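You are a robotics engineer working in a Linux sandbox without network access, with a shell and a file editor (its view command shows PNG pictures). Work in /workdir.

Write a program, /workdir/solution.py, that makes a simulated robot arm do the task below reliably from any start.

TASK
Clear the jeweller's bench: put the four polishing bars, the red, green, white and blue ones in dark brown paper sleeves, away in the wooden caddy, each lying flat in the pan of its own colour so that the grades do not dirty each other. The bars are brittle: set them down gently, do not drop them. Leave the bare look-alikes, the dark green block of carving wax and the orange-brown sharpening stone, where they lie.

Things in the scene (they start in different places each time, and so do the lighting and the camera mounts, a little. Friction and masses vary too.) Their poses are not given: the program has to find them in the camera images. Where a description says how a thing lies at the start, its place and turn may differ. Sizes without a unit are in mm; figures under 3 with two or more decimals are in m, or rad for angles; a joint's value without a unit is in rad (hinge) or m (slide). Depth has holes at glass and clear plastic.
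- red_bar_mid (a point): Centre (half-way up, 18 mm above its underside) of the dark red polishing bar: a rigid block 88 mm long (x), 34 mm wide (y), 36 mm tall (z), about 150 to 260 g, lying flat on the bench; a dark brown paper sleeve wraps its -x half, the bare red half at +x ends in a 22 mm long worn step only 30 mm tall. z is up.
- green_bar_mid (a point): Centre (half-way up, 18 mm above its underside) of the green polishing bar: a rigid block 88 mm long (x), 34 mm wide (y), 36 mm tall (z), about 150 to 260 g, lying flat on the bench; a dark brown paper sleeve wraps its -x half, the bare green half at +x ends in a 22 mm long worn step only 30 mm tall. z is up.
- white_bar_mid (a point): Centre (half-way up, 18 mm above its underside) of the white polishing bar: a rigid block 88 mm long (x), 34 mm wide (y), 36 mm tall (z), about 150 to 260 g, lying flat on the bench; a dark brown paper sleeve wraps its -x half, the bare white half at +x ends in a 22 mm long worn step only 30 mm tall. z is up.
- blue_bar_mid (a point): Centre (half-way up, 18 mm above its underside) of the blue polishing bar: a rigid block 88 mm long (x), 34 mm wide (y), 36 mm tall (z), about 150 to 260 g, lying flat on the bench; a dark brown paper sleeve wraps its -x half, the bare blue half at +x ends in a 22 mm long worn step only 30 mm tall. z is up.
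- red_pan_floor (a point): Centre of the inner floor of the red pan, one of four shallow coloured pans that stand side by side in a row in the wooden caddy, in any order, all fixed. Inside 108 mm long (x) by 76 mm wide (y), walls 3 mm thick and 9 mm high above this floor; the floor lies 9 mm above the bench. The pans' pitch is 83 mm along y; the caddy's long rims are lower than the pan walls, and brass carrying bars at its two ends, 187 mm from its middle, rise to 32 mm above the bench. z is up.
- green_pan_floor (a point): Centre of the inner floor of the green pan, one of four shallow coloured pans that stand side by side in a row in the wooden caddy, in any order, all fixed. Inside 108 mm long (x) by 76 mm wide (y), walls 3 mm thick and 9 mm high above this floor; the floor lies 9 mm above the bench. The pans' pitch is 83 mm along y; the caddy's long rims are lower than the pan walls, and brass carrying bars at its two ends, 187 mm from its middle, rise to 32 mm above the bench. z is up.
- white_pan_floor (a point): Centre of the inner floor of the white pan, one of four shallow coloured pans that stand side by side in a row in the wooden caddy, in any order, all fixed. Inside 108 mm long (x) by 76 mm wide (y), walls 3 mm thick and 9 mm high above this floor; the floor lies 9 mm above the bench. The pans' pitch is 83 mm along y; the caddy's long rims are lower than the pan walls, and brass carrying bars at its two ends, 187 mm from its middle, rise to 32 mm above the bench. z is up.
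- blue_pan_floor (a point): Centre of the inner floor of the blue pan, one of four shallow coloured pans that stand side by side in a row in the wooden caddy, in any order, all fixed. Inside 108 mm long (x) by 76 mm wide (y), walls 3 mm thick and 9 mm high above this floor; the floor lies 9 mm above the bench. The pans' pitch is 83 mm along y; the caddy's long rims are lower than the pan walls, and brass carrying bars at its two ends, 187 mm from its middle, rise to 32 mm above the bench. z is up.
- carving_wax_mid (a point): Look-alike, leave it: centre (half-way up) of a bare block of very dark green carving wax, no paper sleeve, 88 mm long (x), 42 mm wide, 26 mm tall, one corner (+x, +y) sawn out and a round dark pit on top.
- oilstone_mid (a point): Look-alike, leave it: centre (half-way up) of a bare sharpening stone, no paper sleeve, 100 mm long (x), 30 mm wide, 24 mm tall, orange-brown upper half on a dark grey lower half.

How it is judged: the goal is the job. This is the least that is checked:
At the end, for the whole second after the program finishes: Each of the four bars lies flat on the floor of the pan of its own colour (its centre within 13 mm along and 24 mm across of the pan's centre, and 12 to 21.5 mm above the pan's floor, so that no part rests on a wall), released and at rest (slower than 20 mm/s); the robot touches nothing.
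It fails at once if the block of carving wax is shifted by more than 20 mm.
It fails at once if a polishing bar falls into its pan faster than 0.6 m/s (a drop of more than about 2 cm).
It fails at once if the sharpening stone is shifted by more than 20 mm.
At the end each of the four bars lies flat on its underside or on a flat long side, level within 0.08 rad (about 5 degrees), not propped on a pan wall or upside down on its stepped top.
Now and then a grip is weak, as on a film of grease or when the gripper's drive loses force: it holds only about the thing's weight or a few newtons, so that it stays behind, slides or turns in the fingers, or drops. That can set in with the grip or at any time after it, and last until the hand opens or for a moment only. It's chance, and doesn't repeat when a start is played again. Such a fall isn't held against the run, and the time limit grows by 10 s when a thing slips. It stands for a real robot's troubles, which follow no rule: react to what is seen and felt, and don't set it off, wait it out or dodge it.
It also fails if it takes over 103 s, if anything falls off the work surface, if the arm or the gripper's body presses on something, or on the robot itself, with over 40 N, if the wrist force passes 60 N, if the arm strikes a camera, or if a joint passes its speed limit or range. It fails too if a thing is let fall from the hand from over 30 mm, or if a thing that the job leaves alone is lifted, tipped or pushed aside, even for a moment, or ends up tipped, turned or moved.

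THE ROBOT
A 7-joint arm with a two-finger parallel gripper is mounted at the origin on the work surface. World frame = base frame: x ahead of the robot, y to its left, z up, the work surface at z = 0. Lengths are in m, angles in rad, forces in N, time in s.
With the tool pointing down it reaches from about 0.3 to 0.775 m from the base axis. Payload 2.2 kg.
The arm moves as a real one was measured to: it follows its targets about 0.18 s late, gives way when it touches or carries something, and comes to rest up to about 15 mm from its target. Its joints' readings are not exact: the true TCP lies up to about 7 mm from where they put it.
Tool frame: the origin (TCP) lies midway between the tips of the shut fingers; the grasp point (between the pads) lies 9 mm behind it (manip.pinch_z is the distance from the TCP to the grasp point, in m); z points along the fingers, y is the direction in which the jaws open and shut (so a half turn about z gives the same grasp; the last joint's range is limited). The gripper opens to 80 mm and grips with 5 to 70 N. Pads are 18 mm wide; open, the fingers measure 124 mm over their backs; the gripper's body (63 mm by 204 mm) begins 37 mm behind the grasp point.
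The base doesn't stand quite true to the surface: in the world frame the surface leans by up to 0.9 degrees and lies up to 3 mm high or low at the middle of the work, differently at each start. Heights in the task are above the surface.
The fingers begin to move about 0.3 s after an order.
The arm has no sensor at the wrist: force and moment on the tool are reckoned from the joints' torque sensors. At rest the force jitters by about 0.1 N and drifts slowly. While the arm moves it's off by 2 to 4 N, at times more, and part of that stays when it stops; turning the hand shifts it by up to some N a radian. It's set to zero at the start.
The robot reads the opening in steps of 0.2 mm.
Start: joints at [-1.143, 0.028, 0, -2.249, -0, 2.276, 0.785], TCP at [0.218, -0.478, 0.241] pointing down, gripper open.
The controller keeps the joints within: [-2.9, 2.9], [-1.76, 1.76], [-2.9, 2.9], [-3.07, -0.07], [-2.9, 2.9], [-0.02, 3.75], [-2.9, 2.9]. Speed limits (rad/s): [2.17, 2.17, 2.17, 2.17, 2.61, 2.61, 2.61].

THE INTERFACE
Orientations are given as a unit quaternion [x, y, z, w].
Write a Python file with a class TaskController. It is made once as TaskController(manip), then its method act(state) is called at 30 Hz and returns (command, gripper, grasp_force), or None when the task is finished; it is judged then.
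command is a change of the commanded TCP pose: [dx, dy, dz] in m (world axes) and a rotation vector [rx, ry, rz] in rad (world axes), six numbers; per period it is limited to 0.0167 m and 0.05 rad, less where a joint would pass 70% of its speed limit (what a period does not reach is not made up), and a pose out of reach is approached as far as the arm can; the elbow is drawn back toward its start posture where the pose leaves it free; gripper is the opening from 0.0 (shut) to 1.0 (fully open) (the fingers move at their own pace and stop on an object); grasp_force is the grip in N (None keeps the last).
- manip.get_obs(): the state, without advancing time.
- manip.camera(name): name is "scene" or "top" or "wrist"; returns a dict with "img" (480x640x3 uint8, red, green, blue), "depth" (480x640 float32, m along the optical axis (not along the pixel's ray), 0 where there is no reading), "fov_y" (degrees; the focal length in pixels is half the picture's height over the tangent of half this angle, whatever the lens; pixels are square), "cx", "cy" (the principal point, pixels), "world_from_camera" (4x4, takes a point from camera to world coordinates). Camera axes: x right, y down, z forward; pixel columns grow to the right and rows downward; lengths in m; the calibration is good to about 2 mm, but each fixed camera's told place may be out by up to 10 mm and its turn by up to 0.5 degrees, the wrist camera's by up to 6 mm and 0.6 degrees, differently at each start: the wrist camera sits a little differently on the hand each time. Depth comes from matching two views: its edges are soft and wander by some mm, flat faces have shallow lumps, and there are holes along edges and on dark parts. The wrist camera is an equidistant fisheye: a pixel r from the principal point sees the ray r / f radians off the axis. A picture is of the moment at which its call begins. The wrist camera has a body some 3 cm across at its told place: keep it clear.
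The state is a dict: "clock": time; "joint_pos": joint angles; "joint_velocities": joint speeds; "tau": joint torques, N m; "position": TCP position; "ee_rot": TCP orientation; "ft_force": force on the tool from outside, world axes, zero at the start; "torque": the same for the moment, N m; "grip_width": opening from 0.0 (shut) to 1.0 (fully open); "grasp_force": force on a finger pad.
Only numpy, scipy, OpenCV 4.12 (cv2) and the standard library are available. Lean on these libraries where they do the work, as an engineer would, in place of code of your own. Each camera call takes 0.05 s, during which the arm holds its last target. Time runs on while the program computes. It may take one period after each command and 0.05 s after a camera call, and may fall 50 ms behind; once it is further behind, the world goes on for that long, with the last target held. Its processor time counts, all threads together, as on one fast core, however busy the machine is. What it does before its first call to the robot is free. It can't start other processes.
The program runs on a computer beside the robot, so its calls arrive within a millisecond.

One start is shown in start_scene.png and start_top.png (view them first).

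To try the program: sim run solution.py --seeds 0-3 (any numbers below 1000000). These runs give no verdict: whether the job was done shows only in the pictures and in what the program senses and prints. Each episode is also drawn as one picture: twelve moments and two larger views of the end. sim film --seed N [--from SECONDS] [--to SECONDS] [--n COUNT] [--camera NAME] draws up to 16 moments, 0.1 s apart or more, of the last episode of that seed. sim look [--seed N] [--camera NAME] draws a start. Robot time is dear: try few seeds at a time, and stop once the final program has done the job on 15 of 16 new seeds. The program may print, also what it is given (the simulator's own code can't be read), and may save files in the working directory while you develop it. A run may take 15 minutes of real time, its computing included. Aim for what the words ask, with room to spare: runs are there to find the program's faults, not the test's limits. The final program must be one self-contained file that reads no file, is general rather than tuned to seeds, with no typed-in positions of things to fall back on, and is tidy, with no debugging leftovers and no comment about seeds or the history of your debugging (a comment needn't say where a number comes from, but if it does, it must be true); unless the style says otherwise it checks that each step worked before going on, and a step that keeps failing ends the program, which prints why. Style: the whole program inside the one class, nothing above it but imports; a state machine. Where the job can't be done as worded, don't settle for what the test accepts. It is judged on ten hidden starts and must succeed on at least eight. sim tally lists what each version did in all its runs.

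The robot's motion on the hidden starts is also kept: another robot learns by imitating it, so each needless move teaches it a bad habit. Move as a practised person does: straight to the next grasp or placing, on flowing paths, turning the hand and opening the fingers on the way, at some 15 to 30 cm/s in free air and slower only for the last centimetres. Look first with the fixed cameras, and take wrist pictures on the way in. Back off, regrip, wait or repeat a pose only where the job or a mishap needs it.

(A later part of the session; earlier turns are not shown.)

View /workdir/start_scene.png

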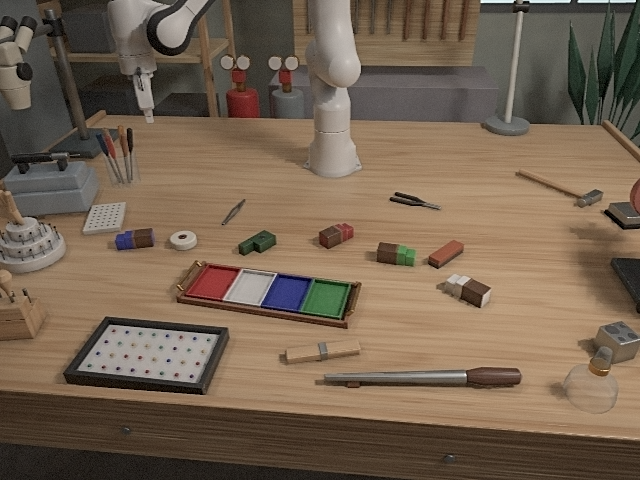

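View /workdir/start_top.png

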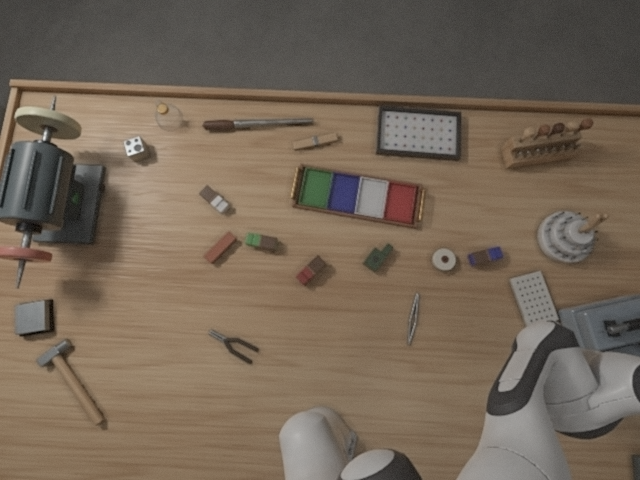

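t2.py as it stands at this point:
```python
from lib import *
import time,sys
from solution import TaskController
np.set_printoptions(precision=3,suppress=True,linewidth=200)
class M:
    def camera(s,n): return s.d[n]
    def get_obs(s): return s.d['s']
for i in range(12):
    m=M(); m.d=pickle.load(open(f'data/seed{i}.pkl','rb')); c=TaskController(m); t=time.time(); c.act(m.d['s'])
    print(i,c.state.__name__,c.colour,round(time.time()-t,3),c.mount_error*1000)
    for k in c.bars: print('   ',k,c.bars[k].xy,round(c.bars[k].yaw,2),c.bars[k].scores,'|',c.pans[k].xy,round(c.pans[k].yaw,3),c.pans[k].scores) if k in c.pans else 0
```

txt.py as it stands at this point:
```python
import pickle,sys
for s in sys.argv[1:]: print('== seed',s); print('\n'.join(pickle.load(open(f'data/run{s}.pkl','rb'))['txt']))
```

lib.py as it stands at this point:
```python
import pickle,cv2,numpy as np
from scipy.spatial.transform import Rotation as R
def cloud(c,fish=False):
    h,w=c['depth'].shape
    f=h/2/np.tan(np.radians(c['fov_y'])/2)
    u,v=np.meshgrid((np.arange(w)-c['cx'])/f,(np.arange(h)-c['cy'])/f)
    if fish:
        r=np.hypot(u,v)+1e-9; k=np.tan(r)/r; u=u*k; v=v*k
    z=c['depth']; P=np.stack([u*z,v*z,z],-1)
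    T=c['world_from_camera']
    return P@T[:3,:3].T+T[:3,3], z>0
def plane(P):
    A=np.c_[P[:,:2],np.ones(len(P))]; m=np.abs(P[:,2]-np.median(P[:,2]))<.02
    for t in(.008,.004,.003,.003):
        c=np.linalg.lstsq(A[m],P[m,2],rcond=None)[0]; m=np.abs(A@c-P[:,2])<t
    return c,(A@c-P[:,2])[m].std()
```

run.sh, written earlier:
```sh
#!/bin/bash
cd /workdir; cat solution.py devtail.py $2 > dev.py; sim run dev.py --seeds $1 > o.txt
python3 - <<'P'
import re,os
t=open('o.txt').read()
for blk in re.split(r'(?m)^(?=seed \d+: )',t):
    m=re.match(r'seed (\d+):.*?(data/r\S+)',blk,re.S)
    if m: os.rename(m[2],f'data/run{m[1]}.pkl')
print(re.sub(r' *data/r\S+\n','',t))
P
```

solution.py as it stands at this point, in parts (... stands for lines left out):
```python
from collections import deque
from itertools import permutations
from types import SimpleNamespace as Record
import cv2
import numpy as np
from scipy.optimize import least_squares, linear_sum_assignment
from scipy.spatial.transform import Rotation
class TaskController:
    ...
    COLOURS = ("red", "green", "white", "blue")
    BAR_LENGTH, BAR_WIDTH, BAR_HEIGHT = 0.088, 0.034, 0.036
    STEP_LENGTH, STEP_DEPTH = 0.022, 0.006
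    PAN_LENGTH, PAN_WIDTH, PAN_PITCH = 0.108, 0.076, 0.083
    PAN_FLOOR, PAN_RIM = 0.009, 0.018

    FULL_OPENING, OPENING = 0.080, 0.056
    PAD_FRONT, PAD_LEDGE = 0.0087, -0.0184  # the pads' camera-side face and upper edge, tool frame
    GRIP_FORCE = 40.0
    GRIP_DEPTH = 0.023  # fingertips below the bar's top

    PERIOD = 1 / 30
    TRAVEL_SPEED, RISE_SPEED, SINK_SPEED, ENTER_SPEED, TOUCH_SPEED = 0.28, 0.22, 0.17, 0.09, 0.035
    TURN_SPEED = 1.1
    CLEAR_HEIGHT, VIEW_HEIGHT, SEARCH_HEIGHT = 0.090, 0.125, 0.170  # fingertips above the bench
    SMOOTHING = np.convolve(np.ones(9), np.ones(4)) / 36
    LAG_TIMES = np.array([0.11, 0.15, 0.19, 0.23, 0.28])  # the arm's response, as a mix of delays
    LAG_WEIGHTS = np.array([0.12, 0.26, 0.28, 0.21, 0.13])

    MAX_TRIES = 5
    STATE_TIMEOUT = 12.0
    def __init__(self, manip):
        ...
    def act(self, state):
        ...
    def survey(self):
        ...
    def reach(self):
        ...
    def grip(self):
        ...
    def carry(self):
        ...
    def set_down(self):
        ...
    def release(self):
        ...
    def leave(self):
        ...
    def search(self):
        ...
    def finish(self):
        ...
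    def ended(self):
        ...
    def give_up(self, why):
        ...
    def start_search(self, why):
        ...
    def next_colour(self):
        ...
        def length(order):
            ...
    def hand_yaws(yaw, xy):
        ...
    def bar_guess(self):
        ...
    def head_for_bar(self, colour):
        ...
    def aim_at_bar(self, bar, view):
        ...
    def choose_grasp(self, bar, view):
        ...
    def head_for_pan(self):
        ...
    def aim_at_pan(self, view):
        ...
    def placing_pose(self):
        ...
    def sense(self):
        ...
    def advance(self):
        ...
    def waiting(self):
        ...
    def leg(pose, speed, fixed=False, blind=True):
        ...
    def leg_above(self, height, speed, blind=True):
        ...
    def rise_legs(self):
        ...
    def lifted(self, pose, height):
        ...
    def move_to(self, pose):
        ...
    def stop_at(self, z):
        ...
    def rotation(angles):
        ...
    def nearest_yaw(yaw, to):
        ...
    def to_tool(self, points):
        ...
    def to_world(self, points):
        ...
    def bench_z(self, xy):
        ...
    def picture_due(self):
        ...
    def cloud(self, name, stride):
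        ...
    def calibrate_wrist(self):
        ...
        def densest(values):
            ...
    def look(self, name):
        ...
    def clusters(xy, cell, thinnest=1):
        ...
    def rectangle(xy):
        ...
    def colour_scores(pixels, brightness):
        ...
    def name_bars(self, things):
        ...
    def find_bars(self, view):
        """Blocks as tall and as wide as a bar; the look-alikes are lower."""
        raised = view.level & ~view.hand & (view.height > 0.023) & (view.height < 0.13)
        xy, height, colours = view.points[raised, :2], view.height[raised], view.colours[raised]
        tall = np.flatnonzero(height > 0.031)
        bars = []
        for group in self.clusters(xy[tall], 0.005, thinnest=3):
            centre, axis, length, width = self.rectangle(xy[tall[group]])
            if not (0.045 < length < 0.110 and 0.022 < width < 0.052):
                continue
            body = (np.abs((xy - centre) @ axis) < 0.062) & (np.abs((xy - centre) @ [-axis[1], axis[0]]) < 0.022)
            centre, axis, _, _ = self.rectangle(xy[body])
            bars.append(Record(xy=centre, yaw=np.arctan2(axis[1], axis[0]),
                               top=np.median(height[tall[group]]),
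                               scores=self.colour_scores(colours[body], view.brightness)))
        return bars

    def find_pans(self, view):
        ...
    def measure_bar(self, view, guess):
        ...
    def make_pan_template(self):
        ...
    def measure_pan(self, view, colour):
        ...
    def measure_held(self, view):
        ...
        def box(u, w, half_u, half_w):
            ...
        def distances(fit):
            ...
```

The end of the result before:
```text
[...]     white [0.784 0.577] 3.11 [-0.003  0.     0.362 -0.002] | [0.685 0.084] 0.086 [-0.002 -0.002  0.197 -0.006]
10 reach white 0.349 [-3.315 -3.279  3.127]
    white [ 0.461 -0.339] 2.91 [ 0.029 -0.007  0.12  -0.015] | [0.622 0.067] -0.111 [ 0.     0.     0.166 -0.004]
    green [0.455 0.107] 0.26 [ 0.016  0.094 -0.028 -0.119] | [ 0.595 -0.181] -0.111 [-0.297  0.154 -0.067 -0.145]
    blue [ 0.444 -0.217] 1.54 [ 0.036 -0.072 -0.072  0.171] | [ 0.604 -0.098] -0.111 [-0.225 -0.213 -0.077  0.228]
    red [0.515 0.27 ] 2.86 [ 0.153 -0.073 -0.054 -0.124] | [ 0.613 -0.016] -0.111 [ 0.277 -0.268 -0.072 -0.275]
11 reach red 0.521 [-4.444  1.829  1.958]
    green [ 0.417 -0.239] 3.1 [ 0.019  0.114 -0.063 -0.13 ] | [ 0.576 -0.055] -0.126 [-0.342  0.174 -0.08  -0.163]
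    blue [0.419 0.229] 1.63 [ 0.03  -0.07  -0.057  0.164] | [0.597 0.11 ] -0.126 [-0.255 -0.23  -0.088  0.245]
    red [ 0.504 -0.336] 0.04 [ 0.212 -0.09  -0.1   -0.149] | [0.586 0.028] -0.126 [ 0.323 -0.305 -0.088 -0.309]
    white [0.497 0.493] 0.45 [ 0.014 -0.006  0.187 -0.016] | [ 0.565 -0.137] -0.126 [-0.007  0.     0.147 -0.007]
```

```bash
cd /workdir; python3 - <<'E'
s=open('solution.py').read()
s=s.replace("""            centre, axis, _, _ = self.rectangle(xy[body])
""","""            centre, axis, length, _ = self.rectangle(xy[body])
            if length < 0.072 or np.linalg.norm(centre) > self.REACH:
                continue
""").replace("    PERIOD = 1 / 30\n","    PERIOD, REACH = 1 / 30, 0.775\n")
open('solution.py','w').write(s)
E
python3 t2.py | grep -E "white|reach" | cut -c1-70; ./run.sh 0-1; python3 txt.py 0 1
```

```text
0 reach blue 0.216 [-2.589  2.753 -1.615]
    white [0.442 0.351] 1.84 [ 0.026 -0.007  0.217 -0.015] | [ 0.632 -
1 reach green 0.189 [-1.707 -3.588 -0.87 ]
    white [0.452 0.38 ] 1.93 [ 0.022 -0.004  0.144 -0.015] | [0.564 0.
2 reach green 0.194 [-3.869  1.004  0.511]
    white [ 0.515 -0.258] 2.25 [ 0.031 -0.007  0.131 -0.014] | [0.692 
3 reach white 0.153 [ 0.937  0.884 -2.09 ]
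    white [ 0.443 -0.211] 1.34 [ 0.025 -0.002  0.147 -0.011] | [0.686 
4 reach green 0.216 [1.401 0.512 4.956]
    white [0.33  0.265] 0.08 [ 0.023 -0.008  0.205 -0.017] | [0.695 0.
5 reach white 0.267 [4.375 1.967 3.061]
    white [ 0.408 -0.337] 2.89 [ 0.02   0.     0.126 -0.007] | [ 0.662
6 reach red 0.119 [ 0.545  2.345 -3.956]
    white [0.57  0.339] 2.36 [ 0.019 -0.008  0.168 -0.017] | [0.653 0.
7 reach blue 0.129 [ 0.765 -1.396 -1.389]
    white [0.379 0.254] 0.73 [ 0.029 -0.004  0.187 -0.008] | [0.675 0.
8 reach blue 0.127 [-0.864 -1.954 -1.15 ]
    white [ 0.391 -0.211] 2.04 [ 0.024 -0.004  0.135 -0.013] | [0.563 
9 reach red 0.117 [ 0.496  2.641 -1.586]
    white [0.439 0.309] 0.92 [ 0.025 -0.009  0.206 -0.019] | [0.685 0.
10 reach white 0.184 [-3.315 -3.279  3.127]
    white [ 0.461 -0.339] 2.91 [ 0.029 -0.007  0.12  -0.015] | [0.622 
11 reach red 0.204 [-4.444  1.829  1.958]
    white [0.497 0.493] 0.45 [ 0.014 -0.006  0.187 -0.016] | [ 0.565 -
seed 0: ran (28.88 s, 0.08 s of it while the program computed)
  peaks (forces smoothed over 0.04 s; joint_speed as a share of its limit): {'wrist_N': 6.14, 'joint_speed': 0.53}
  printed:
    All four bars lie in their pans.
seed 1: ran (29.63 s)
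  peaks (forces smoothed over 0.04 s; joint_speed as a share of its limit): {'wrist_N': 6.98, 'joint_speed': 0.57}
  printed:
    All four bars lie in their pans.
seed 0 drawn, picture: /workdir/pics/film_15_0.png
seed 1 drawn, picture: /workdir/pics/film_15_1.png
2 run

== seed 0
0.00 survey->reach blue err [-355.4 -93.6 229.4 0.0 -1.7 -374.2] w=80.0 F=0.0 df=0.0
   1.65 measure_bar centre=[573.2 -394.4 21.6] axis=[747.8 -663.8 13.3] up=[-12.4 6.1 999.9] step=-1 size=[61.3 31.7] (20 ms)
   1.65 choose_grasp [0.0 23.0 55.7] (32 ms)
   2.03 measure_bar centre=[573.7 -393.5 21.5] axis=[752.0 -659.0 12.9] up=[-9.2 9.1 999.9] step=-1 size=[64.2 31.2] (8 ms)
   2.03 choose_grasp [0.0 23.0 55.6] (4 ms)
2.68 reach->grip blue err [-0.9 -2.4 7.8 -1.8 14.5 -24.4] w=55.5 F=0.0 df=-0.6
3.25 grip->carry blue err [1.8 -3.8 0.9 -14.1 6.0 -8.5] w=33.7 F=29.5 df=-0.7
   4.55 measure_pan xy=[617.1 -135.3] yaw=-0.146 score=0.619 (71 ms)
   4.55 measure_held centre=[-4.8 0.0 -4.2] pitch=-0.015 step=-1 (12 ms)
   4.97 measure_pan xy=[618.1 -135.4] yaw=-0.146 score=0.489 (64 ms)
   4.97 measure_held centre=[-4.8 0.0 -4.1] pitch=-0.017 step=-1 (8 ms)
5.32 carry->set_down blue err [-12.1 -1.0 23.4 9.4 7.4 -4.1] w=33.5 F=40.0 df=0.0
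5.52 set_down->release blue err [-12.3 -2.2 7.6 6.3 6.7 -3.2] w=33.5 F=40.0 df=4.3
5.92 release->leave green err [-3.4 -1.6 3.0 -5.8 -5.4 5.5] w=39.8 F=0.0 df=0.0
   6.55 measure_bar centre=[612.8 -136.7 32.2] axis=[990.8 -134.5 12.8] up=[-13.0 -0.5 999.9] step=-1 size=[63.5 31.8] (4 ms)
   6.55 measure_pan xy=[617.1 -135.3] yaw=-0.126 score=0.684 (52 ms)
6.55 leave->reach green err [194.3 -235.2 63.7 -16.8 -15.5 -593.7] w=56.0 F=0.0 df=0.5
   7.40 measure_bar centre=[439.4 102.8 23.9] axis=[-878.7 -477.3 4.6] up=[6.0 -1.3 1000.0] step=-1 size=[58.1 31.7] (4 ms)
   7.40 choose_grasp [0.0 23.0 55.7] (4 ms)
   7.82 measure_bar centre=[437.5 104.4 24.4] axis=[-880.1 -474.8 0.9] up=[2.3 -2.4 1000.0] step=-1 size=[63.4 31.5] (4 ms)
   7.82 choose_grasp [0.0 23.0 55.7] (0 ms)
8.47 reach->grip green err [-7.0 -4.0 7.0 12.1 -3.1 16.0] w=55.8 F=0.0 df=-1.2
9.03 grip->carry green err [0.1 -0.6 -0.5 4.5 -2.0 17.7] w=33.7 F=23.7 df=-0.6
   10.27 measure_pan xy=[656.4 113.8] yaw=-0.146 score=0.589 (60 ms)
   10.27 measure_held centre=[-0.5 0.0 -5.4] pitch=-0.004 step=1 (16 ms)
   10.62 measure_pan xy=[655.3 113.0] yaw=-0.146 score=0.515 (64 ms)
   10.62 measure_held centre=[-0.6 0.0 -5.4] pitch=-0.003 step=1 (8 ms)
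10.87 carry->set_down green err [-0.5 2.5 22.3 -4.2 9.0 13.7] w=33.5 F=39.9 df=0.0
11.73 set_down->release green err [4.7 2.1 0.4 -3.8 3.4 0.9] w=33.5 F=39.9 df=2.5
12.13 release->leave red err [4.9 1.9 1.0 -3.7 2.5 0.5] w=39.8 F=0.0 df=0.0
   12.80 measure_bar centre=[661.1 114.5 34.6] axis=[-983.3 182.0 -2.4] up=[-3.3 -4.7 1000.0] step=-1 size=[64.4 31.6] (8 ms)
   12.80 measure_pan xy=[655.3 113.0] yaw=-0.146 score=0.669 (65 ms)
12.80 leave->reach red err [284.0 -128.7 64.1 3.4 -18.0 645.2] w=56.0 F=0.0 df=-0.2
   13.68 measure_bar centre=[376.0 248.3 24.5] axis=[707.9 -706.3 -6.7] up=[-9.4 -18.9 999.8] step=1 size=[62.5 31.5] (4 ms)
   13.68 choose_grasp [0.0 23.0 56.3] (0 ms)
   14.10 measure_bar centre=[374.6 250.7 25.7] axis=[721.0 -692.9 -9.7] up=[-10.8 -25.2 999.6] step=1 size=[63.8 31.7] (12 ms)
   14.10 choose_grasp [0.0 23.0 56.5] (0 ms)
14.92 reach->grip red err [-3.5 -1.6 0.7 1.6 5.3 -11.5] w=56.5 F=0.0 df=-1.3
15.52 grip->carry red err [0.5 1.4 0.2 6.2 3.8 -10.2] w=33.7 F=39.8 df=0.0
   17.18 measure_pan xy=[644.7 31.3] yaw=-0.146 score=0.566 (52 ms)
   17.18 measure_held centre=[-0.8 0.0 -4.8] pitch=0.008 step=1 (12 ms)
   17.57 measure_pan xy=[642.6 30.6] yaw=-0.146 score=0.530 (56 ms)
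   17.57 measure_held centre=[-0.8 0.0 -4.8] pitch=0.007 step=1 (8 ms)
17.85 carry->set_down red err [0.0 4.6 21.8 -19.9 16.1 8.0] w=33.7 F=39.8 df=0.0
18.68 set_down->release red err [5.0 1.1 0.6 -8.0 3.6 3.8] w=33.7 F=39.8 df=3.5
19.08 release->leave white err [5.2 0.7 1.0 -6.2 3.0 2.4] w=39.8 F=0.0 df=0.0
   19.75 measure_bar centre=[648.6 31.5 33.8] axis=[-993.6 113.3 -1.0] up=[-1.4 -3.6 1000.0] step=-1 size=[63.7 32.3] (4 ms)
   19.75 measure_pan xy=[642.4 29.7] yaw=-0.126 score=0.668 (48 ms)
19.75 leave->reach white err [209.0 -307.4 62.7 5.1 -13.4 -1935.0] w=56.0 F=0.0 df=-0.2
   21.23 measure_bar centre=[441.4 350.1 26.0] axis=[-205.6 978.6 -10.2] up=[-10.7 8.1 999.9] step=1 size=[61.5 31.8] (4 ms)
   21.23 choose_grasp [0.0 23.0 55.9] (4 ms)
   21.72 measure_bar centre=[440.5 350.8 26.7] axis=[-210.6 977.5 -10.7] up=[-13.7 8.0 999.9] step=1 size=[63.7 31.7] (8 ms)
   21.72 choose_grasp [0.0 23.0 56.0] (4 ms)
22.30 reach->grip white err [-1.1 -4.9 6.1 6.2 -3.8 0.6] w=56.0 F=0.0 df=-1.4
22.90 grip->carry white err [2.9 -0.7 -0.3 -4.8 10.8 13.6] w=33.5 F=39.9 df=-0.5
   24.90 measure_pan xy=[634.7 -54.1] yaw=-0.126 score=0.363 (56 ms)
   24.90 measure_held centre=[2.3 0.0 -5.5] pitch=0.001 step=1 (20 ms)
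   25.35 measure_pan xy=[632.7 -53.8] yaw=-0.146 score=0.411 (60 ms)
   25.35 measure_held centre=[2.3 0.0 -5.5] pitch=0.001 step=1 (12 ms)
25.60 carry->set_down white err [-1.7 5.7 22.7 -0.9 -25.6 24.7] w=33.5 F=39.9 df=0.0
26.03 set_down->release white err [3.2 -0.2 2.1 -1.3 -15.3 20.3] w=33.5 F=39.9 df=4.5
26.43 release->leave white err [4.0 -0.0 0.7 -1.0 -11.6 11.9] w=39.8 F=0.0 df=1.9
   27.07 measure_bar centre=[637.8 -55.6 32.9] axis=[990.1 -137.3 30.5] up=[-28.7 15.1 999.5] step=-1 size=[64.6 31.9] (8 ms)
   27.07 measure_pan xy=[631.6 -54.6] yaw=-0.146 score=0.676 (48 ms)
27.07 leave->finish white err [14.1 -1.7 -49.9 -0.1 11.0 1.5] w=56.0 F=0.0 df=-0.1
27.48 finish->ended white err [3.6 0.1 3.2 2.3 7.4 0.7] w=56.0 F=0.0 df=2.8
== seed 1
0.00 survey->reach green err [-153.5 -274.8 230.2 0.0 -1.7 -174.2] w=80.0 F=0.0 df=0.0
   1.40 measure_bar centre=[379.9 -223.2 22.8] axis=[-526.5 850.2 3.7] up=[13.8 4.2 999.9] step=-1 size=[62.3 32.0] (8 ms)
   1.40 choose_grasp [0.0 23.0 56.1] (4 ms)
   2.05 measure_bar centre=[382.0 -221.0 23.0] axis=[536.8 -843.7 -5.9] up=[8.4 -1.6 1000.0] step=1 size=[64.1 32.0] (8 ms)
   2.05 choose_grasp [0.0 23.0 55.8] (0 ms)
2.47 reach->grip green err [-3.0 -1.1 3.4 3.9 4.7 -14.5] w=55.8 F=0.0 df=-1.1
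3.07 grip->carry green err [1.5 -0.9 -1.6 -1.5 1.1 -3.9] w=33.5 F=40.0 df=-0.2
   4.77 measure_pan xy=[563.6 82.4] yaw=0.149 score=0.700 (60 ms)
   4.77 measure_held centre=[-2.2 0.0 -6.4] pitch=0.008 step=1 (20 ms)
   5.12 measure_pan xy=[563.9 80.4] yaw=0.149 score=0.514 (60 ms)
   5.12 measure_held centre=[-2.2 0.0 -6.4] pitch=0.007 step=1 (8 ms)
5.43 carry->set_down green err [-2.6 -2.0 23.3 8.3 16.9 -13.5] w=33.5 F=40.0 df=0.0
6.00 set_down->release green err [3.8 -0.8 0.0 -6.3 5.4 6.6] w=33.5 F=40.0 df=5.0
6.40 release->leave blue err [4.6 -0.7 0.7 -11.8 4.4 11.0] w=39.8 F=0.0 df=0.0
   7.07 measure_bar centre=[569.1 79.4 29.8] axis=[985.3 170.1 -13.1] up=[11.5 10.1 999.9] step=1 size=[64.8 32.4] (8 ms)
   7.07 measure_pan xy=[563.9 80.4] yaw=0.149 score=0.658 (60 ms)
7.07 leave->reach blue err [149.8 55.4 60.1 -6.3 -12.6 248.7] w=56.0 F=0.0 df=-2.1
   7.45 measure_bar centre=[427.5 22.8 21.8] axis=[-989.7 142.8 7.3] up=[8.6 8.6 999.9] step=-1 size=[63.8 31.3] (8 ms)
   7.45 choose_grasp [0.0 23.0 55.9] (0 ms)
   7.73 measure_bar centre=[426.6 24.0 22.1] axis=[-990.3 139.1 5.8] up=[6.8 7.0 1000.0] step=-1 size=[64.5 31.0] (8 ms)
   7.73 choose_grasp [0.0 23.0 55.9] (4 ms)
8.48 reach->grip blue err [-9.5 -0.1 6.7 9.6 3.1 -2.2] w=55.8 F=0.0 df=-1.5
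9.08 grip->carry blue err [-0.7 0.4 -0.2 7.6 0.6 -1.8] w=33.5 F=39.9 df=-0.0
   10.18 measure_pan xy=[553.5 164.5] yaw=0.149 score=0.750 (40 ms)
   10.18 measure_held centre=[-0.5 0.0 -5.2] pitch=0.013 step=1 (8 ms)
   10.57 measure_pan xy=[553.7 163.5] yaw=0.149 score=0.519 (59 ms)
   10.57 measure_held centre=[-0.5 0.0 -5.1] pitch=0.014 step=1 (12 ms)
10.85 carry->set_down blue err [-2.3 0.6 21.7 6.3 17.3 -30.1] w=33.5 F=39.9 df=0.0
11.68 set_down->release blue err [3.6 0.8 0.1 -0.9 2.6 -7.5] w=33.5 F=39.9 df=3.1
12.08 release->leave white err [3.9 0.6 0.9 -4.5 1.0 -0.9] w=39.8 F=0.0 df=0.0
   12.75 measure_bar centre=[559.7 163.8 30.0] axis=[985.0 172.3 -7.4] up=[6.1 8.1 999.9] step=1 size=[62.6 31.5] (8 ms)
   12.75 measure_pan xy=[552.7 163.3] yaw=0.149 score=0.651 (56 ms)
12.75 leave->reach white err [102.2 -191.7 63.4 -15.3 -16.9 -1726.0] w=56.0 F=0.0 df=-0.6
   13.80 measure_bar centre=[465.7 364.4 21.0] axis=[396.2 -918.0 16.8] up=[-4.8 16.2 999.9] step=-1 size=[62.5 30.9] (8 ms)
   13.80 choose_grasp [0.0 23.0 55.7] (4 ms)
   14.52 measure_bar centre=[465.9 365.8 21.9] axis=[-371.1 928.4 -19.9] up=[-13.6 16.0 999.8] step=1 size=[63.6 31.4] (8 ms)
   14.52 choose_grasp [0.0 23.0 55.8] (4 ms)
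15.13 reach->grip white err [1.2 -2.2 5.8 7.9 0.3 17.1] w=55.8 F=0.0 df=-0.1
15.73 grip->carry white err [3.6 0.4 -0.7 0.0 14.2 17.7] w=33.5 F=40.0 df=-0.9
   17.50 measure_pan xy=[579.1 -2.0] yaw=0.129 score=0.444 (52 ms)
   17.50 measure_held centre=[2.2 0.0 -5.8] pitch=0.006 step=1 (20 ms)
   18.08 measure_pan xy=[577.1 -2.2] yaw=0.129 score=0.398 (44 ms)
   18.08 measure_held centre=[2.2 0.0 -5.8] pitch=0.007 step=1 (16 ms)
18.23 carry->set_down white err [-5.7 7.4 22.2 -9.2 -19.6 6.9] w=33.5 F=40.0 df=0.0
19.03 set_down->release white err [3.8 0.8 0.9 -3.1 -5.6 6.9] w=33.5 F=40.0 df=3.1
19.43 release->leave red err [4.1 0.5 0.8 -3.8 -4.5 4.4] w=39.8 F=0.0 df=0.0
   20.10 measure_bar centre=[581.8 -3.1 29.7] axis=[-988.6 -149.3 -17.0] up=[-19.2 13.2 999.7] step=1 size=[63.9 31.8] (4 ms)
   20.10 measure_pan xy=[576.2 -3.4] yaw=0.149 score=0.682 (40 ms)
20.10 leave->reach red err [34.4 240.5 57.9 -3.1 12.3 3110.8] w=56.0 F=0.0 df=-1.9
   22.08 measure_bar centre=[556.8 -248.8 23.4] axis=[-985.8 -166.8 20.3] up=[16.3 25.2 999.5] step=-1 size=[61.4 34.5] (4 ms)
   22.08 choose_grasp [16.0 23.0 56.4] (0 ms)
   22.93 measure_bar centre=[555.2 -247.9 22.1] axis=[980.5 194.8 -23.8] up=[20.0 21.9 999.6] step=1 size=[63.3 31.7] (4 ms)
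   22.93 choose_grasp [0.0 23.0 56.2] (4 ms)
23.68 reach->grip red err [8.0 -1.3 6.3 2.4 5.2 -31.3] w=56.3 F=0.0 df=-1.1
24.28 grip->carry red err [7.9 -0.8 -1.8 10.1 -5.2 -20.1] w=33.7 F=39.7 df=1.0
   25.28 measure_pan xy=[584.6 -86.2] yaw=0.149 score=0.756 (66 ms)
   25.28 measure_held centre=[-7.4 0.0 -6.4] pitch=0.024 step=1 (18 ms)
   25.67 measure_pan xy=[584.6 -86.2] yaw=0.149 score=0.556 (52 ms)
   25.67 measure_held centre=[-7.4 0.0 -6.5] pitch=0.027 step=1 (12 ms)
26.05 carry->set_down red err [-14.5 -2.3 20.0 4.3 7.5 -6.5] w=33.7 F=39.7 df=0.0
26.75 set_down->release red err [1.3 -0.7 1.1 -1.1 0.1 -1.2] w=33.7 F=39.8 df=2.8
27.15 release->leave red err [2.1 -0.7 1.4 -2.1 -0.9 -0.9] w=39.8 F=0.0 df=1.0
   27.78 measure_bar centre=[586.0 -87.5 30.1] axis=[987.4 157.2 -17.5] up=[15.3 15.0 999.8] step=1 size=[64.6 31.5] (8 ms)
   27.78 measure_pan xy=[584.6 -86.2] yaw=0.149 score=0.675 (56 ms)
27.78 leave->finish red err [12.2 -1.1 -51.4 -3.9 -15.0 0.1] w=56.0 F=0.0 df=0.9
28.23 finish->ended red err [3.0 -0.7 3.0 0.8 -10.4 -0.7] w=56.0 F=0.0 df=1.3
```

View /workdir/pics/film_15_0.png

```bash
cd /workdir; cat > plot.py <<'E'
from lib import *
import sys
d=pickle.load(open(f'data/run{sys.argv[1]}.pkl','rb')); L=d['log']
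t=np.array([l['t'] for l in L]); g=lambda k:np.array([l[k] for l in L])
t0,t1=(float(sys.argv[2]),float(sys.argv[3])) if len(sys.argv)>2 else (0,t[-1])
pose,goal,off=g('pose'),g('goal'),g('off'); v=np.linalg.norm(np.gradient(pose[:,:3],t,axis=0),axis=1)
rows=[('z, cmd z, goal z',[pose[:,2],g('cmd')[:,2],goal[:,2]],0,.16,.02),('speed',[v],0,.4,.1),('xy err',[*(pose-goal)[:,:2].T],-.02,.02,.005),('stand_off',[*off[:,:3].T],-.02,.02,.005),('ang err',[*(pose-goal)[:,3:].T],-.06,.06,.02),('F',[*np.array([l['obs']['ft_force'] for l in L]).T],-15,15,5),('width, grip',[np.array([l['obs']['grip_width']*80 for l in L]),np.array([l['obs']['grasp_force'] for l in L])],0,60,10)]
W,H=1900,210; o=[]
for n,ys,lo,hi,st in rows:
    im=np.full((H,W,3),255,'u1'); X=lambda t:((t-t0)/(t1-t0)*W).astype(int); Y=lambda y:np.clip((hi-y)/(hi-lo)*H,-5,H+5).astype(int)
    for y in np.arange(lo,hi,st): cv2.line(im,(0,int(Y(y))),(W,int(Y(y))),(215,)*3 if abs(y)>1e-9 else (120,)*3)
    for i in range(1,len(L)):
        if L[i]['state']!=L[i-1]['state']: cv2.line(im,(int(X(t[i])),0),(int(X(t[i])),H),(200,200,150)); cv2.putText(im,L[i]['state'][:4],(int(X(t[i])),H-4),0,.35,(0,0,0))
    for p in d['pics']: cv2.circle(im,(int(X(np.float64(p[1]))),6),3,(0,140,255),-1)
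    for y,c in zip(ys,[(0,0,220),(0,150,0),(220,0,0)]): cv2.polylines(im,[np.c_[X(t),Y(y)].astype('i4')],False,c,1,cv2.LINE_AA)
    cv2.putText(im,f'{n} [{lo},{hi}]',(3,22),0,.5,(0,0,0)); im[-1]=0; o.append(im)
cv2.imwrite('d.png',np.vstack(o))
E
python3 plot.py 0 0 20
```

View /workdir/d.png

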